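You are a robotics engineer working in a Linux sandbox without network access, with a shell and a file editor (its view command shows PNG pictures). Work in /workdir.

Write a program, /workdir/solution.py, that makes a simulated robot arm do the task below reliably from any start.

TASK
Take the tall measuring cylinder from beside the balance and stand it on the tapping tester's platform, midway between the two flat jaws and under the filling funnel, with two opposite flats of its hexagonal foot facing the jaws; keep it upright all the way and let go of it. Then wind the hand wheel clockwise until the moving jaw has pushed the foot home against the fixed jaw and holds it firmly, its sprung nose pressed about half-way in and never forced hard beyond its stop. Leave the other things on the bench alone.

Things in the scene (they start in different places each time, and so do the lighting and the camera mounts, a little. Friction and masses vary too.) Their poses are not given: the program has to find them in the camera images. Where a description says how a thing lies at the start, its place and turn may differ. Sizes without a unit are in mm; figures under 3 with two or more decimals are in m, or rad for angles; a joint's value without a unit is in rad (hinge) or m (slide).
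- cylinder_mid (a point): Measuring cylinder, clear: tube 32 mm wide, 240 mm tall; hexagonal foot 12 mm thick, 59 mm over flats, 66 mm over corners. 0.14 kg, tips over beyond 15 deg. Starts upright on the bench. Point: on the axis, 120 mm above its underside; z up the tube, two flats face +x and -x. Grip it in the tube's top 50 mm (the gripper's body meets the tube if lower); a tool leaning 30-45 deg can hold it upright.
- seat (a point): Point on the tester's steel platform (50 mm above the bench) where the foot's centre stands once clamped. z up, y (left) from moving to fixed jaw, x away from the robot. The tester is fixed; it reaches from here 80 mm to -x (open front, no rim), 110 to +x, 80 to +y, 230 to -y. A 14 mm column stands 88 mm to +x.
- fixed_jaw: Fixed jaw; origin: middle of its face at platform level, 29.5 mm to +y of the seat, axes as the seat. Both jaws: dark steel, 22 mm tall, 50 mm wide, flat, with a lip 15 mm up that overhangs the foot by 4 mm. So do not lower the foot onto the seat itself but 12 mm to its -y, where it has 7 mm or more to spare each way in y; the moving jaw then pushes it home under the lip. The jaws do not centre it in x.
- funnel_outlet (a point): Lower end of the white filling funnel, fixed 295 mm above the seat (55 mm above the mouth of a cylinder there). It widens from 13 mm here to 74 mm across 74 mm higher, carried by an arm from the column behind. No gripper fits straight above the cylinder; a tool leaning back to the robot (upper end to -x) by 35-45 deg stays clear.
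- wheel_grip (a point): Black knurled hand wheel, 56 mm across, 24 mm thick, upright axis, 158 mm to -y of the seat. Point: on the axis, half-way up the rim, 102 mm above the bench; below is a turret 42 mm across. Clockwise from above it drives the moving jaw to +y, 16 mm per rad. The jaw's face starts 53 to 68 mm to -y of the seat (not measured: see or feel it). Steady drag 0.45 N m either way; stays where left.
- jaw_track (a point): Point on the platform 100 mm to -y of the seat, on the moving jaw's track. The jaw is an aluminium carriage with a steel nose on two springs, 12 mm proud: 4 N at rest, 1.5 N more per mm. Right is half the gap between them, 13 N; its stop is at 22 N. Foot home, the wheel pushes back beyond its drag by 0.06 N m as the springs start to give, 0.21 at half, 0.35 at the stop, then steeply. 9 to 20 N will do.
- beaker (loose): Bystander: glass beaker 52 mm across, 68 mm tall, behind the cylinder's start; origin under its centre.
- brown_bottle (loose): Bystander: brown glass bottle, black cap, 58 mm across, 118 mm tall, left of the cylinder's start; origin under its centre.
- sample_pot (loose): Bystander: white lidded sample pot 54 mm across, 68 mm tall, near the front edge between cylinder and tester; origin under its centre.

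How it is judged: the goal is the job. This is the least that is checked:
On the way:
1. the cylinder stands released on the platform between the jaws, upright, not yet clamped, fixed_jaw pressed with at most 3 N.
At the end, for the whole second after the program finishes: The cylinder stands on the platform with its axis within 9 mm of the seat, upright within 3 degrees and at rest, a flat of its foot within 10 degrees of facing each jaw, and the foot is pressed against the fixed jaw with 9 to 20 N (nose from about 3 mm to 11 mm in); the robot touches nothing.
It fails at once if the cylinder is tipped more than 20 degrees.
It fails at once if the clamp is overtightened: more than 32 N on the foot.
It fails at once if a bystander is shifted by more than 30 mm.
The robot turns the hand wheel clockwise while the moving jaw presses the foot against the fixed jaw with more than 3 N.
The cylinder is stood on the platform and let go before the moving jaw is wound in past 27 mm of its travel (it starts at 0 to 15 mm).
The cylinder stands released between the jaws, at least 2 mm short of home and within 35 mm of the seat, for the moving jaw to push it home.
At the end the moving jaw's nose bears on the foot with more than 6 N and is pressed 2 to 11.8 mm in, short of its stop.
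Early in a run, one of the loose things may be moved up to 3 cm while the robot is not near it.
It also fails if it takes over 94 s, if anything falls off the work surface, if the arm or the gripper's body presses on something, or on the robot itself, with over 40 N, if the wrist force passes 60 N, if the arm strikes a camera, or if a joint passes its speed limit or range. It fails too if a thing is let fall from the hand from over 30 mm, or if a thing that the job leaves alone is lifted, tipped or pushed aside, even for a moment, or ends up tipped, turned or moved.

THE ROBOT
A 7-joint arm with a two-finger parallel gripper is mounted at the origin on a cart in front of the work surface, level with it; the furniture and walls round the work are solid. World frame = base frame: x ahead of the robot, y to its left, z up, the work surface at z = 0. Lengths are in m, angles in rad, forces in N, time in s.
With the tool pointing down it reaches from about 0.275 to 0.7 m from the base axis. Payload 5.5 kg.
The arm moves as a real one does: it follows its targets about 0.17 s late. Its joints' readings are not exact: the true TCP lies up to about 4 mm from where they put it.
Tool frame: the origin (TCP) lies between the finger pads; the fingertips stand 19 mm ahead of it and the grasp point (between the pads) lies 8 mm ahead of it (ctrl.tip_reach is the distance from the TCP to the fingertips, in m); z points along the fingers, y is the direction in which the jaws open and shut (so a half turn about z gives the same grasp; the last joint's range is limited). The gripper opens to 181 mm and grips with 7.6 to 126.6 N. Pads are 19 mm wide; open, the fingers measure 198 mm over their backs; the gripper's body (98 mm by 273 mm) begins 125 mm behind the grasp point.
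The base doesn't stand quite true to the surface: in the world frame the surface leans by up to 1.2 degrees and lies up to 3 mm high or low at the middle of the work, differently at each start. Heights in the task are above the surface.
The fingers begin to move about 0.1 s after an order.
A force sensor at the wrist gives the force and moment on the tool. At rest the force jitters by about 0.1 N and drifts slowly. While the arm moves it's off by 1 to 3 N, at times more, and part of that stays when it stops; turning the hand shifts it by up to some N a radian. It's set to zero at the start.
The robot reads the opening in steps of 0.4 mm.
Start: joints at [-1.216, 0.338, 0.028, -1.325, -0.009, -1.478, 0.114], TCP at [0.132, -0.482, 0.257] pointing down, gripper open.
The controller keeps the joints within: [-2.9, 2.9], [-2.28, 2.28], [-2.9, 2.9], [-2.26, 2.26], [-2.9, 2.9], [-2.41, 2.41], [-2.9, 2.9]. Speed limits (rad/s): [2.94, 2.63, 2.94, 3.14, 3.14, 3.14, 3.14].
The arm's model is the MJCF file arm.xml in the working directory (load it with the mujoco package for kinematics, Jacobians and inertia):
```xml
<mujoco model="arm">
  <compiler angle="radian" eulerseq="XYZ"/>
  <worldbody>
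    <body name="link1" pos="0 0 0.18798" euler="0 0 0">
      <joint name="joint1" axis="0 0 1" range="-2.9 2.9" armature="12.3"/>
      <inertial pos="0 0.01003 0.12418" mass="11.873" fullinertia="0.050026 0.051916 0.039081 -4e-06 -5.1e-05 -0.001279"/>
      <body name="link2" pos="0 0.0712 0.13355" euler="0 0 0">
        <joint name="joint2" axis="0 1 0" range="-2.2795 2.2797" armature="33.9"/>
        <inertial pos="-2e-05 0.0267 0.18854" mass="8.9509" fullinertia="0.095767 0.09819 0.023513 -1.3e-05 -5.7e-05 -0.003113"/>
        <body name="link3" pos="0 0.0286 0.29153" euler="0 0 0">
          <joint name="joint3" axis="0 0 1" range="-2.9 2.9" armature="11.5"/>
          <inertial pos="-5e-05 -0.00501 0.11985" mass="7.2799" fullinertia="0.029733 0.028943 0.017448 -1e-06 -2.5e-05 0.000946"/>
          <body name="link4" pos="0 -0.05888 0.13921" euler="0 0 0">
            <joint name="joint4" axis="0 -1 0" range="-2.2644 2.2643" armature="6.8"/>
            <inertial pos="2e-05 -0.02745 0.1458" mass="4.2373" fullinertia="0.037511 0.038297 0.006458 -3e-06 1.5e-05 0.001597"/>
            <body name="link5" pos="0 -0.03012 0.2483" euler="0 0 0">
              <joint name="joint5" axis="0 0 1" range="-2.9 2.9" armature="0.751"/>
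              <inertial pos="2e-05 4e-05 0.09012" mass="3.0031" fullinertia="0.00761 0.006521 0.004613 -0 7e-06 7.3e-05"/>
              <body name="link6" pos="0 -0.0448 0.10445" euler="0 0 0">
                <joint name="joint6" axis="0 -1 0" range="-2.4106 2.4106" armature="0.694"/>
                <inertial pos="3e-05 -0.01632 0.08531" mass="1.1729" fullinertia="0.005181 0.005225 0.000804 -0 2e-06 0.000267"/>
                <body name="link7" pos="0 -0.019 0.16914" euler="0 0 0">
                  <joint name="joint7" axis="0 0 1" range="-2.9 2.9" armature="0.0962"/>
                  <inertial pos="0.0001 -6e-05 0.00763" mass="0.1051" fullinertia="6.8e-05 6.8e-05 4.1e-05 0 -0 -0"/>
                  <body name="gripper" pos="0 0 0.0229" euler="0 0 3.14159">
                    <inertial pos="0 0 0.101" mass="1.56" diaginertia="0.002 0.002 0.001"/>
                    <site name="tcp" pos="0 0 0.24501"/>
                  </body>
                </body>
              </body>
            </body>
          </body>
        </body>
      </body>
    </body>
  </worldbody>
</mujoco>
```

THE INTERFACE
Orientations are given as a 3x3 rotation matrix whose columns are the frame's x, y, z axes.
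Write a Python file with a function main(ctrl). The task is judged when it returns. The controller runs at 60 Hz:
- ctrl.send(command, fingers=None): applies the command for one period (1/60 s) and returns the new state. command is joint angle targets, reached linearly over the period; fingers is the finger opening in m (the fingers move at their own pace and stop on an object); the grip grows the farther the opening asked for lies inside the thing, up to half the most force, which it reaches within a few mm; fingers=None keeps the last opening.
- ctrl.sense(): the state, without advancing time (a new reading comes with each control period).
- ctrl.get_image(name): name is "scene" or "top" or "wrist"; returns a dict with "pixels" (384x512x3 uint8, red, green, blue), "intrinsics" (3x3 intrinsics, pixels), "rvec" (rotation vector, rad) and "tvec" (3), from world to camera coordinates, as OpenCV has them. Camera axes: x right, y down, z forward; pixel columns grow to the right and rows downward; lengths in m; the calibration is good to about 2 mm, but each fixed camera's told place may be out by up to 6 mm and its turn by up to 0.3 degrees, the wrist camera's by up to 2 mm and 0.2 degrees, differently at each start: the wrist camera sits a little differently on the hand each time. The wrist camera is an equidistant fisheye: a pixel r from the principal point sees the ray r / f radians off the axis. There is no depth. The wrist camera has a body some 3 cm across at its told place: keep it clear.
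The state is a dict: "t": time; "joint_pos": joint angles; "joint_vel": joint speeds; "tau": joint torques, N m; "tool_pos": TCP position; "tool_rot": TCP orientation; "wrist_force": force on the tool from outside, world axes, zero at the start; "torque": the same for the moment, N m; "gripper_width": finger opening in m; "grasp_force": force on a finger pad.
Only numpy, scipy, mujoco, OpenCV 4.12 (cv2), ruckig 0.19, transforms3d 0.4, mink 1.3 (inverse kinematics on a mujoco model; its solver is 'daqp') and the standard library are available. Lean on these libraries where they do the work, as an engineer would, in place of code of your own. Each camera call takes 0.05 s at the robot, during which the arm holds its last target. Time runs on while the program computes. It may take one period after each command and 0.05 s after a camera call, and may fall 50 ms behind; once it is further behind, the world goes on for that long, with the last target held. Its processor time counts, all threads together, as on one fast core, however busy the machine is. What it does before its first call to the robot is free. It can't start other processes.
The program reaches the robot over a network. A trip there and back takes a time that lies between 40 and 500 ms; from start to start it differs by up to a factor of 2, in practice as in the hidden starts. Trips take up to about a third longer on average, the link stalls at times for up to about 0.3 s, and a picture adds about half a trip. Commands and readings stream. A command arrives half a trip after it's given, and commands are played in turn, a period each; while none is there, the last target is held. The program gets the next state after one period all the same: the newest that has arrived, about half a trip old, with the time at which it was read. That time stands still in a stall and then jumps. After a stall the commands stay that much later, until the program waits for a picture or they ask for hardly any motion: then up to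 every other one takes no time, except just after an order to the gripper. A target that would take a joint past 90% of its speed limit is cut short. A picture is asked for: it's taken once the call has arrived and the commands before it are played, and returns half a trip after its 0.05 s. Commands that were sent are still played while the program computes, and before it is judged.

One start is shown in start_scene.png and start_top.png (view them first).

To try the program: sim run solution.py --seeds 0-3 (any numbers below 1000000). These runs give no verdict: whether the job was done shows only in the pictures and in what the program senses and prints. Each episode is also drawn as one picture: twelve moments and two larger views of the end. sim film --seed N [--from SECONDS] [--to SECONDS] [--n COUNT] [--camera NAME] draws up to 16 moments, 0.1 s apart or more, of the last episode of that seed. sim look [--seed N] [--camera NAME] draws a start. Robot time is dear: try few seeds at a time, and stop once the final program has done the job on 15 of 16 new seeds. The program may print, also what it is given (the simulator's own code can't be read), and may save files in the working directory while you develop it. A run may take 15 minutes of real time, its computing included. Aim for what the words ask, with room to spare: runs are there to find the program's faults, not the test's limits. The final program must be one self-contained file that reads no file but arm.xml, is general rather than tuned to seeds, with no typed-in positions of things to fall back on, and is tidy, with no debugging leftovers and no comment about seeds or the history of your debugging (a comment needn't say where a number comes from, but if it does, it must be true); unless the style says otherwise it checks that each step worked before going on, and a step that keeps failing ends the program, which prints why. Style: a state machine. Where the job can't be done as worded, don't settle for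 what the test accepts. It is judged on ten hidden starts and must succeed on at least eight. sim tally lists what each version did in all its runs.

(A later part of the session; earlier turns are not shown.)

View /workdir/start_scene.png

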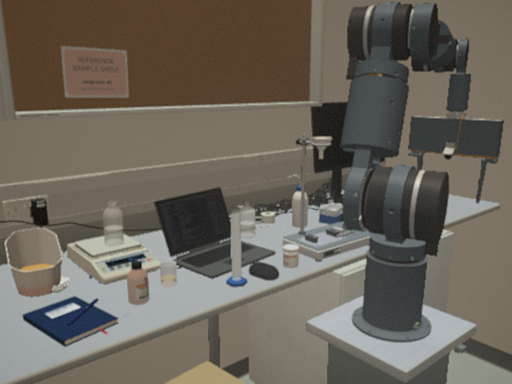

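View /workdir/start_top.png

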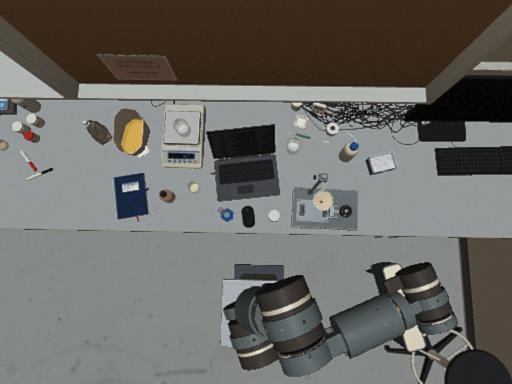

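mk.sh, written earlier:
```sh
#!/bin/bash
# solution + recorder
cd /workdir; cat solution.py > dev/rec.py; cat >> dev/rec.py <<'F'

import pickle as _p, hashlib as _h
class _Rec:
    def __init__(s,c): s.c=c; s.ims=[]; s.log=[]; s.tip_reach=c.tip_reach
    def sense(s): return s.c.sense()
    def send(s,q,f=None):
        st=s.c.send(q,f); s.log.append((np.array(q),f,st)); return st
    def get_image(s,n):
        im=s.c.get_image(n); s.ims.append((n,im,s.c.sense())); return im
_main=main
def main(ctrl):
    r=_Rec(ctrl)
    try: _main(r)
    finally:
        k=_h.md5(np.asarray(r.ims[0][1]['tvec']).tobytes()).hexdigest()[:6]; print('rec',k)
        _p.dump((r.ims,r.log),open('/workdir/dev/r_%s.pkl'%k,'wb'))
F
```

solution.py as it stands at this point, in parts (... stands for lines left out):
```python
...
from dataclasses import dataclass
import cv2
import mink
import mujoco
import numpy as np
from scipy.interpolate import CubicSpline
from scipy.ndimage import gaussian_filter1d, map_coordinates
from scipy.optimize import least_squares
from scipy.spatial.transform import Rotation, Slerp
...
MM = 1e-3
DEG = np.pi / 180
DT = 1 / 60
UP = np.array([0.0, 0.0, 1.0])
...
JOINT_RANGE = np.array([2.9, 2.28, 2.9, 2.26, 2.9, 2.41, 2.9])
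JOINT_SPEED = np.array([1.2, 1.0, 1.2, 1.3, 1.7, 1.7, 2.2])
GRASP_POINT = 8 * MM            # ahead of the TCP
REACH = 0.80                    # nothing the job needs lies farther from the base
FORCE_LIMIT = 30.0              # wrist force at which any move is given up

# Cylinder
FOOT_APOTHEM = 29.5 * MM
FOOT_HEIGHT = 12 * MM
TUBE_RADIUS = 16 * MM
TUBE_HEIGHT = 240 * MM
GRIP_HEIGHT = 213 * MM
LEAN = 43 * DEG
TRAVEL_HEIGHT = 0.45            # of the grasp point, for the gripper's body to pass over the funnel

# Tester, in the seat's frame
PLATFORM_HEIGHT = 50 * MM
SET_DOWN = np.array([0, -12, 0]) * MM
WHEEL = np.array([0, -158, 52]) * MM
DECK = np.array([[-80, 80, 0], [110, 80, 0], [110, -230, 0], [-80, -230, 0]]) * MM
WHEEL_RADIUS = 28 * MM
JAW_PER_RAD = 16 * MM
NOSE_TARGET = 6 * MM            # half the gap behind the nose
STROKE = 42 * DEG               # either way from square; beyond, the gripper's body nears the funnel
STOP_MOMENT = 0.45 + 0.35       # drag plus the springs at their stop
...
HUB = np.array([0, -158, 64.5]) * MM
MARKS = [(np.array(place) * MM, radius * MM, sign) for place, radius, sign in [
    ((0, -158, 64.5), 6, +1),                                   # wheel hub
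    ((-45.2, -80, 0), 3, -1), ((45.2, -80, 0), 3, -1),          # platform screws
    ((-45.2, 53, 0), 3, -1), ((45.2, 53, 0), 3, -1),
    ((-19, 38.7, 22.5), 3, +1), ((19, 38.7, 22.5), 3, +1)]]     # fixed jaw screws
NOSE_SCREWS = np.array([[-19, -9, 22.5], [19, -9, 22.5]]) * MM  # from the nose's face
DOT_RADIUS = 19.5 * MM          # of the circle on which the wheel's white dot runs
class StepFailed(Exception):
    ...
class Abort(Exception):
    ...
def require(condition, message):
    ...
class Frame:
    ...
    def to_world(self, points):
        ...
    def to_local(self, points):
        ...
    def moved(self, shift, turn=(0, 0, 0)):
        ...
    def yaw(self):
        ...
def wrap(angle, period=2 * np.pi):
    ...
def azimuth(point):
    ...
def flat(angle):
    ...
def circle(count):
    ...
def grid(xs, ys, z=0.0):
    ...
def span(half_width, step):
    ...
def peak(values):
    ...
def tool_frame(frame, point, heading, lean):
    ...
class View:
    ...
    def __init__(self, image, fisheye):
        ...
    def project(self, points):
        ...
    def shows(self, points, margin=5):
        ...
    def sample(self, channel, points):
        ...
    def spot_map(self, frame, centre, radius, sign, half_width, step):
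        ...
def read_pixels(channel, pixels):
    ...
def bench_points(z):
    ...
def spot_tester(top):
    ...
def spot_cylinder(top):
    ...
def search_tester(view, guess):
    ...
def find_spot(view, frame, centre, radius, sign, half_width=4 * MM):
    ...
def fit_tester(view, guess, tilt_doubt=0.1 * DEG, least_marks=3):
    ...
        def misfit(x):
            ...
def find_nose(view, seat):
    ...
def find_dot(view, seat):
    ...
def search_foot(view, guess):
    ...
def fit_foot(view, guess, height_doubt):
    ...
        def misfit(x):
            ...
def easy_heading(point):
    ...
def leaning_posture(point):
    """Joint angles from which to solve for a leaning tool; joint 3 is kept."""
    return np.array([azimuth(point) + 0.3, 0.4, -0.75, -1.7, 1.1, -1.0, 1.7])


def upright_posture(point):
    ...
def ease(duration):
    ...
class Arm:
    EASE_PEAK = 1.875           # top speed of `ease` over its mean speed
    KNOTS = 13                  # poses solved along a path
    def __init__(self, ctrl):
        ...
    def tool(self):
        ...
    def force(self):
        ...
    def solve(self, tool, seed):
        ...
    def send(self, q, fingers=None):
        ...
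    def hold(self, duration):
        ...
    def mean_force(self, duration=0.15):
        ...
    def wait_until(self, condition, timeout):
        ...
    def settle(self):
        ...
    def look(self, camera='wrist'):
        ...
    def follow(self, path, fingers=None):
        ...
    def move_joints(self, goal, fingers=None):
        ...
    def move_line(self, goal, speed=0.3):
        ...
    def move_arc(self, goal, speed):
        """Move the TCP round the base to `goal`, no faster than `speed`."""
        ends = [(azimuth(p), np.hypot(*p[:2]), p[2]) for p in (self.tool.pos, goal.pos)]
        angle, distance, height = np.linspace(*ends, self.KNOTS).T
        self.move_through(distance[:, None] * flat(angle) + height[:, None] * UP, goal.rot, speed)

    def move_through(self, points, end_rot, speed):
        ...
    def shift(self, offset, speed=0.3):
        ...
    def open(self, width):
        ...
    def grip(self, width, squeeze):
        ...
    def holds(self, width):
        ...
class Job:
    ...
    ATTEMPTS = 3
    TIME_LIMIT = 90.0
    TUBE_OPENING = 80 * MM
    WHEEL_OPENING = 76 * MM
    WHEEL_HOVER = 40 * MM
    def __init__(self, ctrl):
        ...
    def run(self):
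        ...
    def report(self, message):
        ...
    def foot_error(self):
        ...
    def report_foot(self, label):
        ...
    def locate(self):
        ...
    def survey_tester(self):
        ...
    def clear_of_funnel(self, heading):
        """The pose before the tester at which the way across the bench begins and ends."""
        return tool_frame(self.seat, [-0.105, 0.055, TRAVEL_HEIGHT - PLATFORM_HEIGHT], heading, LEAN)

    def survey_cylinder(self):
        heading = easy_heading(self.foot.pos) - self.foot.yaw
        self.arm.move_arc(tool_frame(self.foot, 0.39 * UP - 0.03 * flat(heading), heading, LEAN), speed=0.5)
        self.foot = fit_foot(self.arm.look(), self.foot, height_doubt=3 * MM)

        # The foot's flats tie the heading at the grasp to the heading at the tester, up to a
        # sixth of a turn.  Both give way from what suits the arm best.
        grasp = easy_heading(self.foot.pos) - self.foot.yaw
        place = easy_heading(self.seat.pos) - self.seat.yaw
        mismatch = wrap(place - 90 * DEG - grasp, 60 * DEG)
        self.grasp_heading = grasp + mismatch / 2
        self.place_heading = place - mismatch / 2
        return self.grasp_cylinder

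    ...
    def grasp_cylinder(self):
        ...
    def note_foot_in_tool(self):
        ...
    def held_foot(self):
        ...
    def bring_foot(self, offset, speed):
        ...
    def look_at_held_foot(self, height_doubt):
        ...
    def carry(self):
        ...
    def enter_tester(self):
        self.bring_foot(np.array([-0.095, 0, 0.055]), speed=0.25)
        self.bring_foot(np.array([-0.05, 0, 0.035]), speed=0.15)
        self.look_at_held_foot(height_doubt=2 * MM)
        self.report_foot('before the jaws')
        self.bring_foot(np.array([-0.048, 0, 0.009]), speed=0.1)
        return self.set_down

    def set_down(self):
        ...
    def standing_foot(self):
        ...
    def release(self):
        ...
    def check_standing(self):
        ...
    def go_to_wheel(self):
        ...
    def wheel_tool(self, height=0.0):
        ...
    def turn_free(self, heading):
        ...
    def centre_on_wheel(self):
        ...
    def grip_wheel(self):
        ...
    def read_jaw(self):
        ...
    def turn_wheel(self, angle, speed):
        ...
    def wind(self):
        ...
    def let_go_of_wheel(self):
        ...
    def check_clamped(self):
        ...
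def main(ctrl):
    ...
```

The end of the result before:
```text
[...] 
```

```bash
cd /workdir; python - <<'E'
s=open('solution.py').read()
def rep(a,b):
    global s
    assert s.count(a)==1,a
    s=s.replace(a,b)
rep("[-0.105, 0.055, TRAVEL_HEIGHT - PLATFORM_HEIGHT]","point")
rep('''begins and ends."""
''','''begins and ends."""
        point = (TRAVEL_HEIGHT - PLATFORM_HEIGHT) * UP - 0.125 * flat(azimuth(self.seat.pos) - self.seat.yaw)
''')
rep("TRAVEL_HEIGHT = 0.45            # of the grasp point, for the gripper's body to pass over the funnel","TRAVEL_HEIGHT = 0.38            # of the grasp point: the foot clears the bottles, the hand's body the funnel")
rep("0.39 * UP - 0.03 * flat","0.33 * UP - 0.05 * flat")
rep('''"""Move the TCP round the base to `goal`, no faster than `speed`."""''','''"""Move the TCP round the base to `goal`, keeping as near the base as the nearer end
        for most of the way."""''')
rep("np.linspace(*ends, self.KNOTS).T\n","""np.linspace(*ends, self.KNOTS).T
        extra = distance - distance.min()
        distance = distance.min() + extra ** 3 / (extra.max() ** 2 + 1e-9)
""")
rep("self.bring_foot(np.array([-0.095, 0, 0.055]), speed=0.25)","self.bring_foot(np.array([-0.085, 0, 0.06]), speed=0.25)")
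open('solution.py','w').write(s)
E
for q in 0.0 -0.25 -0.5; do mkdir -p /tmp/w$q; sed "s/0.4, -0.75, -1.7/0.4, $q, -1.7/" solution.py > /tmp/w$q/solution.py; cp arm.xml /tmp/w$q; (cd /tmp/w$q; python /workdir/dev/dry.py 100 > out) & done; wait; tail -n 14 /tmp/w*/out | cut -c1-700
```

```text
==> /tmp/w-0.25/out <==
57 carry funnel 0.006 [ 0.454 -0.19   0.05 ] -0.18 [0.42 0.08 0.  ]
59 survey_cylinder funnel 0.0 [ 0.472 -0.19   0.05 ] -0.12 [0.42  0.116 0.   ]
59 grasp_cylinder funnel 0.007 [ 0.472 -0.19   0.05 ] -0.12 [0.42  0.116 0.   ]
60 survey_cylinder funnel 0.013 [ 0.46  -0.211  0.05 ] -0.18 [0.618 0.43  0.   ]
69 survey_cylinder funnel 0.008 [ 0.45  -0.232  0.05 ] 0.18 [0.585 0.22  0.   ]
70 survey_cylinder funnel 0.009 [ 0.45  -0.229  0.05 ] 0.18 [0.42 0.08 0.  ]
70 grasp_cylinder funnel 0.008 [ 0.45  -0.229  0.05 ] 0.18 [0.42 0.08 0.  ]
74 survey_cylinder funnel 0.011 [ 0.45  -0.195  0.05 ] 0.01 [0.612 0.43  0.   ]
77 survey_cylinder funnel 0.004 [ 0.496 -0.19   0.05 ] -0.18 [0.438 0.08  0.   ]
77 grasp_cylinder funnel 0.001 [ 0.496 -0.19   0.05 ] -0.18 [0.438 0.08  0.   ]
86 survey_cylinder funnel 0.005 [ 0.45 -0.19  0.05] -0.18 [0.446 0.221 0.   ]
90 survey_cylinder funnel 0.003 [ 0.45 -0.19  0.05] 0.18 [0.591 0.22  0.   ]
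93 survey_cylinder funnel 0.014 [ 0.45 -0.19  0.05] -0.18 [0.508 0.38  0.   ]
{'time': (-56.767, 74), 'speed': (-2.2, 10), 'locate funnel': (0.162, 72), 'self': (0.072, 31), 'limit': (0.079, 4), 'elbowz': (0.527, 84), 'locate tcpz': (0.258, 99), 'survey_tester funnel': (0.044, 14), 'survey_tester tube': (0.202, 68), 'survey_tester tcpz': (0.231, 46), 'survey_cylinder funnel': (0.0, 13), 'survey_cylinder tube': (0.072, 34), 'survey_cylinder tcpz': (0.327, 65), 'grasp_cylinder funnel': (0.0, 57), 'grasp_cylinder tcpz': (0.219, 99), 'carry funnel': (0.006, 57), 'carry heldtube funnel': (0.073, 60), 'carry tcpz': (0.219, 98), 'enter_tester funnel': (0.034, 5), 'enter_tester heldtube funnel': (0.037, 2), 'enter_tester tcpz': (0.277, 10), 'set_down funnel': (0.014, 32), 'se

==> /tmp/w-0.5/out <==
57 carry funnel 0.013 [ 0.454 -0.19   0.05 ] -0.18 [0.42 0.08 0.  ]
59 survey_cylinder funnel 0.001 [ 0.472 -0.19   0.05 ] -0.12 [0.42  0.116 0.   ]
59 grasp_cylinder funnel 0.011 [ 0.472 -0.19   0.05 ] -0.12 [0.42  0.116 0.   ]
60 survey_cylinder funnel 0.014 [ 0.46  -0.211  0.05 ] -0.18 [0.618 0.43  0.   ]
69 survey_cylinder funnel 0.013 [ 0.45  -0.232  0.05 ] 0.18 [0.585 0.22  0.   ]
70 survey_cylinder funnel 0.011 [ 0.45  -0.229  0.05 ] 0.18 [0.42 0.08 0.  ]
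70 grasp_cylinder funnel 0.01 [ 0.45  -0.229  0.05 ] 0.18 [0.42 0.08 0.  ]
74 survey_cylinder funnel 0.01 [ 0.45  -0.195  0.05 ] 0.01 [0.612 0.43  0.   ]
77 survey_cylinder funnel 0.0 [ 0.496 -0.19   0.05 ] -0.18 [0.438 0.08  0.   ]
77 grasp_cylinder funnel 0.001 [ 0.496 -0.19   0.05 ] -0.18 [0.438 0.08  0.   ]
86 survey_cylinder funnel 0.009 [ 0.45 -0.19  0.05] -0.18 [0.446 0.221 0.   ]
90 survey_cylinder funnel 0.005 [ 0.45 -0.19  0.05] 0.18 [0.591 0.22  0.   ]
93 survey_cylinder funnel 0.011 [ 0.45 -0.19  0.05] -0.18 [0.508 0.38  0.   ]
{'time': (-57.1, 74), 'speed': (-2.2, 17), 'locate funnel': (0.162, 72), 'self': (0.079, 70), 'limit': (0.04, 1), 'elbowz': (0.527, 84), 'locate tcpz': (0.258, 99), 'survey_tester funnel': (0.044, 14), 'survey_tester tube': (0.202, 68), 'survey_tester tcpz': (0.228, 80), 'survey_cylinder funnel': (0.0, 13), 'survey_cylinder tube': (0.072, 34), 'survey_cylinder tcpz': (0.327, 65), 'grasp_cylinder funnel': (0.0, 57), 'grasp_cylinder tcpz': (0.219, 99), 'carry funnel': (0.006, 57), 'carry heldtube funnel': (0.073, 60), 'carry tcpz': (0.219, 99), 'enter_tester funnel': (0.035, 5), 'enter_tester heldtube funnel': (0.037, 2), 'enter_tester tcpz': (0.277, 0), 'set_down funnel': (0.014, 32), 'set_do

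==> /tmp/w0.0/out <==
57 carry funnel 0.006 [ 0.454 -0.19   0.05 ] -0.18 [0.42 0.08 0.  ]
59 survey_cylinder funnel 0.009 [ 0.472 -0.19   0.05 ] -0.12 [0.42  0.116 0.   ]
59 grasp_cylinder funnel 0.009 [ 0.472 -0.19   0.05 ] -0.12 [0.42  0.116 0.   ]
60 survey_cylinder funnel 0.014 [ 0.46  -0.211  0.05 ] -0.18 [0.618 0.43  0.   ]
69 survey_cylinder funnel 0.009 [ 0.45  -0.232  0.05 ] 0.18 [0.585 0.22  0.   ]
70 survey_cylinder funnel 0.0 [ 0.45  -0.229  0.05 ] 0.18 [0.42 0.08 0.  ]
70 grasp_cylinder funnel 0.008 [ 0.45  -0.229  0.05 ] 0.18 [0.42 0.08 0.  ]
74 survey_cylinder funnel 0.011 [ 0.45  -0.195  0.05 ] 0.01 [0.612 0.43  0.   ]
77 survey_cylinder funnel 0.009 [ 0.496 -0.19   0.05 ] -0.18 [0.438 0.08  0.   ]
77 grasp_cylinder funnel 0.001 [ 0.496 -0.19   0.05 ] -0.18 [0.438 0.08  0.   ]
86 survey_cylinder funnel 0.005 [ 0.45 -0.19  0.05] -0.18 [0.446 0.221 0.   ]
90 survey_cylinder funnel 0.003 [ 0.45 -0.19  0.05] 0.18 [0.591 0.22  0.   ]
93 survey_cylinder funnel 0.012 [ 0.45 -0.19  0.05] -0.18 [0.508 0.38  0.   ]
{'time': (-56.717, 74), 'speed': (-2.2, 43), 'locate funnel': (0.162, 72), 'self': (0.048, 31), 'limit': (0.079, 4), 'elbowz': (0.527, 84), 'locate tcpz': (0.258, 99), 'survey_tester funnel': (0.044, 14), 'survey_tester tube': (0.202, 68), 'survey_tester tcpz': (0.232, 31), 'survey_cylinder funnel': (0.0, 13), 'survey_cylinder tube': (0.072, 34), 'survey_cylinder tcpz': (0.327, 65), 'grasp_cylinder funnel': (0.0, 57), 'grasp_cylinder tcpz': (0.219, 99), 'carry funnel': (0.006, 57), 'carry heldtube funnel': (0.073, 60), 'carry tcpz': (0.219, 97), 'enter_tester funnel': (0.034, 5), 'enter_tester heldtube funnel': (0.037, 2), 'enter_tester tcpz': (0.277, 72), 'set_down funnel': (0.014, 32), 'se
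```

```bash
cd /workdir; sed -i 's/0.33 \* UP - 0.05 \* flat/TRAVEL_HEIGHT * UP - 0.02 * flat/; s/0.4, -0.75, -1.7/0.4, -0.3, -1.7/; s/TRAVEL_HEIGHT = 0.38 /TRAVEL_HEIGHT = 0.39 /' solution.py
for q in 0.33 0.35 0.37; do mkdir -p /tmp/v$q; sed "s/0.30, 0.37/0.30, $q/; s/np.cos(38/np.cos(34/" solution.py > /tmp/v$q/solution.py; cp arm.xml /tmp/v$q; (cd /tmp/v$q; python /workdir/dev/dry.py 120 > out) & done; wait; tail -n 24 /tmp/v*/out | cut -c1-200
```

```text
==> /tmp/v0.33/out <==
2 set_down funnel 0.014 [ 0.45 -0.34  0.05] 0.18 [0.45 0.43 0.  ]
32 set_down funnel 0.014 [ 0.45 -0.34  0.05] 0.17 [0.554 0.394 0.   ]
57 grasp_cylinder funnel 0.012 [ 0.454 -0.19   0.05 ] -0.18 [0.42 0.08 0.  ]
59 grasp_cylinder funnel 0.007 [ 0.472 -0.19   0.05 ] -0.12 [0.42  0.116 0.   ]
98 set_down funnel 0.014 [ 0.45 -0.34  0.05] 0.18 [0.42 0.08 0.  ]
102 set_down funnel 0.014 [ 0.45 -0.34  0.05] 0.18 [0.533 0.22  0.   ]
{'time': (-60.7, 48), 'speed': (-2.2, 10), 'locate funnel': (0.162, 72), 'self': (0.056, 26), 'limit': (0.079, 4), 'elbowz': (0.527, 84), 'locate tcpz': (0.258, 119), 'survey_tester funnel': (0.046, 1

==> /tmp/v0.35/out <==
2 set_down funnel 0.014 [ 0.45 -0.34  0.05] 0.18 [0.45 0.43 0.  ]
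32 set_down funnel 0.014 [ 0.45 -0.34  0.05] 0.17 [0.554 0.394 0.   ]
57 grasp_cylinder funnel 0.008 [ 0.454 -0.19   0.05 ] -0.18 [0.42 0.08 0.  ]
59 grasp_cylinder funnel 0.008 [ 0.472 -0.19   0.05 ] -0.12 [0.42  0.116 0.   ]
102 set_down funnel 0.014 [ 0.45 -0.34  0.05] 0.18 [0.533 0.22  0.   ]
{'time': (-57.4, 74), 'speed': (-2.2, 10), 'locate funnel': (0.162, 72), 'self': (0.067, 70), 'limit': (0.079, 4), 'elbowz': (0.527, 84), 'locate tcpz': (0.258, 119), 'survey_tester funnel': (0.043, 1

==> /tmp/v0.37/out <==
32 set_down funnel 0.014 [ 0.45 -0.34  0.05] 0.17 [0.554 0.394 0.   ]
57 grasp_cylinder funnel 0.01 [ 0.454 -0.19   0.05 ] -0.18 [0.42 0.08 0.  ]
57 carry funnel 0.01 [ 0.454 -0.19   0.05 ] -0.18 [0.42 0.08 0.  ]
77 grasp_cylinder funnel 0.01 [ 0.496 -0.19   0.05 ] -0.18 [0.438 0.08  0.   ]
102 set_down funnel 0.014 [ 0.45 -0.34  0.05] 0.18 [0.533 0.22  0.   ]
{'time': (-57.15, 78), 'speed': (-2.2, 1), 'locate funnel': (0.162, 72), 'self': (0.079, 70), 'limit': (0.079, 4), 'elbowz': (0.527, 84), 'locate tcpz': (0.258, 119), 'survey_tester funnel': (0.04, 14
```

```bash
cd /workdir; cp /tmp/v0.35/solution.py solution.py; sed -i 's/GRIP_HEIGHT = 213/GRIP_HEIGHT = 210/' solution.py; tail -1 /tmp/v0.35/out; dev/mk.sh; sim run dev/rec.py --seeds 0
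```

```text
{'time': (-57.4, 74), 'speed': (-2.2, 10), 'locate funnel': (0.162, 72), 'self': (0.067, 70), 'limit': (0.079, 4), 'elbowz': (0.527, 84), 'locate tcpz': (0.258, 119), 'survey_tester funnel': (0.043, 14), 'survey_tester tube': (0.207, 68), 'survey_tester tcpz': (0.231, 31), 'survey_cylinder funnel': (0.029, 90), 'survey_cylinder tube': (0.122, 34), 'survey_cylinder tcpz': (0.386, 34), 'grasp_cylinder funnel': (0.003, 57), 'grasp_cylinder tcpz': (0.219, 119), 'carry funnel': (0.018, 57), 'carry heldtube funnel': (0.072, 26), 'carry tcpz': (0.219, 118), 'enter_tester funnel': (0.034, 5), 'enter_tester heldtube funnel': (0.037, 2), 'enter_tester tcpz': (0.277, 0), 'set_down funnel': (0.014, 102), 'set_down tcpz': (0.269, 119), 'release funnel': (0.017, 102), 'release tcpz': (0.269, 119), 'check_standing funnel': (0.077, 102), 'check_standing tcpz': (0.287, 31), 'go_to_wheel funnel': (0.031, 32), 'go_to_wheel tube': (0.029, 102), 'go_to_wheel tcpz': (0.227, 31), 'centre_on_wheel funnel': (0.029, 118), 'centre_on_wheel tube': (0.044, 119), 'centre_on_wheel tcpz': (0.11, 119), 'grip_wheel funnel': (0.029, 118), 'grip_wheel tube': (0.044, 119), 'grip_wheel tcpz': (0.11, 119), 'wind funnel': (0.029, 118), 'wind tube': (0.044, 119), 'wind tcpz': (0.11, 119), 'let_go_of_wheel funnel': (0.034, 115), 'let_go_of_wheel tube': (0.044, 89), 'let_go_of_wheel tcpz': (0.11, 119), 'check_clamped funnel': (0.036, 119), 'check_clamped tcpz': (0.15, 119)}
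seed 0: ran (35.31 s, 0.17 s of it while the program computed)
  peaks (forces smoothed over 0.04 s; joint_speed as a share of its limit): {'wrist_N': 2.87, 'joint_speed': 0.67}
  printed:
      2.5 s  seat at [ 0.613 -0.24   0.05 ], turned -7.8 deg
      7.3 s  cylinder at [ 0.589  0.269 -0.006]
     14.2 s  before the jaws: foot at [-52.  -11.2  34.5] mm from the seat, turned 0.2 deg
     16.4 s  between the jaws: foot at [  1.2 -12.7   9. ] mm from the seat, turned 0.2 deg
     21.4 s  set_down failed: the foot does not meet the platform
     22.6 s  between the jaws: foot at [ -0.7 -12.6   7.4] mm from the seat, turned -0.1 deg
     27.6 s  set_down failed: the foot does not meet the platform
     28.9 s  between the jaws: foot at [ -0.1 -12.3   6.9] mm from the seat, turned -0.1 deg
     34.0 s  set_down failed: the foot does not meet the platform
     34.0 s  giving up
    rec 4badaa
seed 0 drawn, picture: /workdir/pics/film_3_0.png
1 run
```

```bash
cd /workdir; cat > dev/show.py <<'E'
import sys,pickle,cv2,numpy as np
np.set_printoptions(precision=2,suppress=True,linewidth=170)
ims,log=pickle.load(open('dev/r_%s.pkl'%sys.argv[1],'rb'))
L=[i['pixels'][:290,:,::-1].copy() for n,i,s in ims]
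for l,(n,i,s) in zip(L,ims): cv2.putText(l,'%.1f'%s['t'],(5,285),0,.6,(0,255,255),2)
L+=[L[0]*0]*(-len(L)%3)
cv2.imwrite('z.png',cv2.vconcat([cv2.hconcat(L[i:i+3]) for i in range(0,len(L),3)]))
if len(sys.argv)>2:
  for q,f,s in log[::int(sys.argv[4])]:
    if float(sys.argv[2])<s['t']<float(sys.argv[3]): print('%.2f'%s['t'],s['tool_pos']*1000,s['wrist_force'],s['torque'].round(3)*100,'%.1f %.1f'%(s['gripper_width']*1000,s['grasp_force']),'q7 %.3f %.3f'%(q[6],s['joint_pos'][6]))
E
python dev/show.py 4badaa 8 10.5 6;python dev/show.py 4badaa 16 22.5 8
```

View /workdir/z.png

```text
8.10 [577.72 254.24 216.45] [ 0.94 -0.09  0.76] [-98.   57.8  -0.6] 79.9 0.0 q7 1.602 1.615
8.20 [579.63 259.58 209.  ] [0.43 0.07 0.18] [-98.4  57.7  -1. ] 79.9 0.0 q7 1.601 1.607
8.30 [580.91 262.01 206.15] [ 0.68 -0.5   0.06] [-99.8  62.2   0.4] 79.9 0.0 q7 1.601 1.603
8.40 [583.13 262.72 207.56] [ 0.67 -0.72  1.1 ] [-97.2  56.6  -1.8] 79.9 0.0 q7 1.601 1.602
8.50 [584.35 262.87 208.55] [ 0.82 -0.51  0.82] [-98.3  56.5  -2.5] 79.9 0.0 q7 1.601 1.601
8.60 [584.72 262.93 208.86] [ 0.6  -0.69  0.71] [-98.4  58.1  -1.7] 71.3 0.0 q7 1.601 1.601
8.70 [584.95 262.96 209.07] [ 0.63 -0.7   0.7 ] [-98.7  58.5  -1.5] 51.0 0.0 q7 1.601 1.601
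8.80 [585.1  262.98 209.21] [ 0.53 -0.53  0.53] [-100.4   66.8    3.7] 31.5 14.1 q7 1.601 1.601
8.90 [585.14 262.98 209.24] [ 0.44 -0.61 -0.48] [-114.8   70.9   -0.9] 30.8 63.3 q7 1.601 1.601
9.00 [585.19 262.99 209.28] [ 0.54 -0.65 -0.46] [-116.6   69.4   -0.4] 30.8 63.3 q7 1.601 1.601
9.10 [585.25 263.   209.34] [ 0.5  -0.51 -0.44] [-116.5   70.1   -1. ] 30.8 63.3 q7 1.601 1.601
9.20 [585.28 263.   209.37] [ 0.57 -0.64 -0.59] [-116.5   69.6   -1.2] 30.8 63.3 q7 1.605 1.601
9.30 [585.32 263.01 209.41] [ 0.51 -0.7  -0.62] [-117.    71.    -0.5] 30.8 63.3 q7 1.624 1.601
9.40 [585.98 263.35 210.12] [ 0.11 -1.04 -0.69] [-124.7   73.7    0.7] 30.8 63.3 q7 1.666 1.603
9.45 [586.77 263.29 211.25] [ 1.32 -0.32 -1.34] [-120.6   67.1   -5.3] 30.8 63.3 q7 1.727 1.611
9.60 [586.37 263.06 225.55] [ 1.75 -1.2   0.99] [-114.4   68.6   -1.3] 30.8 63.3 q7 1.800 1.657
9.70 [586.32 263.27 239.15] [ 0.88 -0.41 -1.91] [-124.8   74.3   -0.9] 30.8 63.3 q7 1.873 1.692
9.80 [585.49 263.26 258.08] [ 0.42 -0.47 -1.88] [-128.2   77.1   -0.1] 30.8 63.3 q7 1.937 1.749
9.90 [585.83 263.74 285.48] [-0.28  0.04 -1.59] [-119.2   70.4   -1.7] 30.8 63.3 q7 1.988 1.816
10.00 [586.14 264.14 315.75] [ 0.7   0.67 -0.78] [-114.2   67.6   -2. ] 30.8 63.3 q7 2.021 1.884
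10.10 [586.27 264.24 343.7 ] [ 1.3  -0.64  0.37] [-109.9   65.4   -1.6] 30.8 63.3 q7 2.039 1.943
10.20 [586.36 264.11 365.98] [0.31 0.08 0.37] [-108.7   65.2   -1.7] 30.8 63.3 q7 2.043 1.989
10.30 [586.34 263.83 380.69] [ 0.87 -0.86  1.41] [-105.1   61.6   -2.2] 30.8 63.3 q7 2.043 2.019
10.40 [585.61 263.23 387.09] [ 0.4  -0.39  0.59] [-109.8   66.1   -1.5] 30.8 63.3 q7 2.043 2.034
16.03 [ 606.33 -254.9   273.03] [ 0.87 -1.34 -0.3 ] [-36.2 128.8  -1.8] 30.8 63.3 q7 1.759 1.758
16.17 [ 606.59 -255.07  273.34] [ 0.61 -1.29 -0.33] [-35.7 130.4  -0.9] 30.8 63.3 q7 1.759 1.759
16.40 [ 606.7  -255.16  273.49] [ 0.41 -1.33 -0.4 ] [-36.2 130.3  -1.1] 30.8 63.3 q7 1.759 1.759
16.57 [ 606.73 -255.18  273.53] [ 0.65 -1.11 -0.32] [-35.7 130.4  -0.7] 30.8 63.3 q7 1.757 1.759
16.70 [ 606.89 -255.33  273.62] [ 0.4  -1.08 -0.51] [-34. 132.  -0.] 30.8 63.3 q7 1.750 1.759
16.83 [ 608.16 -256.29  273.96] [ 0.58 -1.09 -0.54] [-33.9 132.2  -0.5] 30.8 63.3 q7 1.745 1.759
16.97 [ 608.5  -256.26  272.06] [ 0.67 -1.84 -0.13] [-36.6 126.9  -2.9] 30.8 63.3 q7 1.744 1.751
17.10 [ 606.55 -254.69  268.22] [ 0.84 -1.03 -0.29] [-34.3 134.5   1.3] 30.8 63.3 q7 1.744 1.747
17.23 [ 606.19 -254.45  267.47] [ 0.74 -1.57 -0.13] [-35.2 129.8  -1.2] 30.8 63.3 q7 1.744 1.745
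17.37 [ 605.96 -254.27  267.12] [ 0.78 -1.31 -0.41] [-35.1 129.8  -1.5] 30.8 63.3 q7 1.744 1.745
17.50 [ 605.48 -254.65  266.9 ] [ 0.54 -1.55 -0.29] [-35.7 129.8  -2.7] 30.8 63.3 q7 1.744 1.745
17.63 [ 605.34 -254.6   266.74] [ 0.78 -1.3  -0.54] [-35.8 130.   -1.4] 30.8 63.3 q7 1.743 1.744
17.77 [ 605.21 -254.55  266.51] [ 0.11 -1.53 -0.76] [-36.8 137.1  -1. ] 30.8 63.3 q7 1.742 1.744
17.90 [ 605.46 -254.57  266.55] [ 0.66 -1.2  -0.37] [-35.4 130.6  -2.2] 30.8 63.3 q7 1.741 1.743
18.03 [ 605.45 -254.51  266.27] [ 0.7  -1.36 -0.15] [-34.5 129.   -1.6] 30.8 63.3 q7 1.741 1.742
18.17 [ 605.4  -254.44  265.51] [ 0.76 -1.22 -0.39] [-35.3 129.7  -0.9] 30.8 63.3 q7 1.740 1.741
18.30 [ 605.41 -254.39  265.15] [ 0.96 -1.44 -0.26] [-35.  129.8  -1.1] 30.8 63.3 q7 1.739 1.740
18.43 [ 605.43 -254.37  264.96] [ 0.62 -1.38 -0.26] [-35.9 130.6  -2. ] 30.8 63.3 q7 1.738 1.740
18.57 [ 605.45 -254.33  264.7 ] [ 0.66 -1.29 -0.14] [-35.3 129.7  -1.5] 30.8 63.3 q7 1.738 1.739
18.70 [ 605.47 -254.29  264.38] [ 0.85 -1.41 -0.29] [-35.9 130.   -1.2] 30.8 63.3 q7 1.737 1.738
18.83 [ 605.48 -254.25  264.07] [ 0.62 -1.14 -0.25] [-35.8 130.1  -1.6] 30.8 63.3 q7 1.736 1.737
18.97 [ 605.5  -254.22  263.78] [ 0.56 -1.23 -0.33] [-35.  130.3  -2.5] 30.8 63.3 q7 1.735 1.737
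19.10 [ 605.52 -254.18  263.48] [ 0.84 -1.42 -0.27] [-35.2 129.9  -1.4] 30.8 63.3 q7 1.735 1.736
19.23 [ 605.54 -254.14  263.18] [ 0.65 -1.14 -0.05] [-35.4 130.2  -1.5] 30.8 63.3 q7 1.734 1.735
19.37 [ 605.55 -254.1   262.87] [ 0.59 -1.41 -0.39] [-36.8 129.9  -2.1] 30.8 63.3 q7 1.733 1.734
19.50 [ 605.57 -254.07  262.57] [ 0.68 -1.33 -0.28] [-35.9 129.3  -0.5] 30.8 63.3 q7 1.732 1.734
19.63 [ 605.59 -254.03  262.27] [ 0.84 -1.11 -0.25] [-35.  129.9  -1. ] 30.8 63.3 q7 1.732 1.733
19.77 [ 605.6  -254.    261.97] [ 0.82 -1.3  -0.16] [-35.7 129.6  -0.9] 30.8 63.3 q7 1.731 1.732
19.90 [ 605.45 -254.37  261.67] [ 0.4  -1.33 -0.28] [-35.5 130.1  -2.1] 30.8 63.3 q7 1.730 1.731
20.03 [ 605.34 -254.64  261.36] [ 0.8  -1.35 -0.25] [-35.1 129.5  -1.1] 30.8 63.3 q7 1.729 1.731
20.17 [ 605.32 -254.68  261.06] [ 0.7  -1.28 -0.11] [-34.9 129.5  -0.8] 30.8 63.3 q7 1.729 1.730
20.30 [ 605.33 -254.66  260.77] [ 0.73 -1.24 -0.1 ] [-34.4 130.   -1. ] 30.8 63.3 q7 1.728 1.729
20.43 [ 605.33 -254.65  260.46] [ 0.84 -1.33 -0.19] [-35.2 128.5  -0.5] 30.8 63.3 q7 1.727 1.728
20.57 [ 605.33 -254.65  260.16] [ 0.81 -1.3  -0.32] [-35.5 129.7  -1.3] 30.8 63.3 q7 1.726 1.728
20.70 [ 605.33 -254.64  259.86] [ 0.91 -1.22 -0.42] [-35.5 129.9  -0.7] 30.8 63.3 q7 1.726 1.727
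20.83 [ 605.33 -254.64  259.56] [ 0.75 -1.32  0.02] [-35.5 129.6  -0.3] 30.8 63.3 q7 1.725 1.726
20.97 [ 605.33 -254.64  259.26] [ 0.86 -1.35 -0.41] [-35.8 129.3  -1.1] 30.8 63.3 q7 1.724 1.725
21.10 [ 605.33 -254.64  258.96] [ 0.76 -1.18 -0.12] [-34.6 130.1  -1.1] 30.8 63.3 q7 1.723 1.725
21.23 [ 605.33 -254.64  258.65] [ 1.01 -1.22 -0.24] [-35.2 130.   -1. ] 30.8 63.3 q7 1.723 1.724
21.37 [ 605.33 -254.64  258.35] [ 0.72 -1.17 -0.21] [-34.9 129.6  -0.9] 30.8 63.3 q7 1.722 1.723
21.50 [ 605.56 -254.26  258.05] [ 0.73 -1.12 -0.45] [-34.3 129.5  -0.8] 30.8 63.3 q7 1.725 1.722
21.63 [ 605.65 -254.07  257.9 ] [ 0.77 -1.23 -0.46] [-34.1 130.3  -0.3] 30.8 63.3 q7 1.739 1.722
21.77 [ 605.63 -254.07  257.89] [ 1.92 -1.16  0.34] [-37.7 115.9  -6.2] 30.8 63.3 q7 1.753 1.728
21.90 [ 603.71 -253.62  260.23] [ 0.32 -1.01 -0.77] [-34.4 137.2   1.8] 30.8 63.3 q7 1.755 1.743
22.03 [ 604.96 -255.31  268.39] [ 0.68 -1.24  0.59] [-35.1 123.   -2.1] 30.8 63.3 q7 1.755 1.752
22.15 [ 604.93 -255.49  270.66] [ 0.57 -1.14 -0.41] [-34.1 128.5  -1. ] 30.8 63.3 q7 1.755 1.754
```

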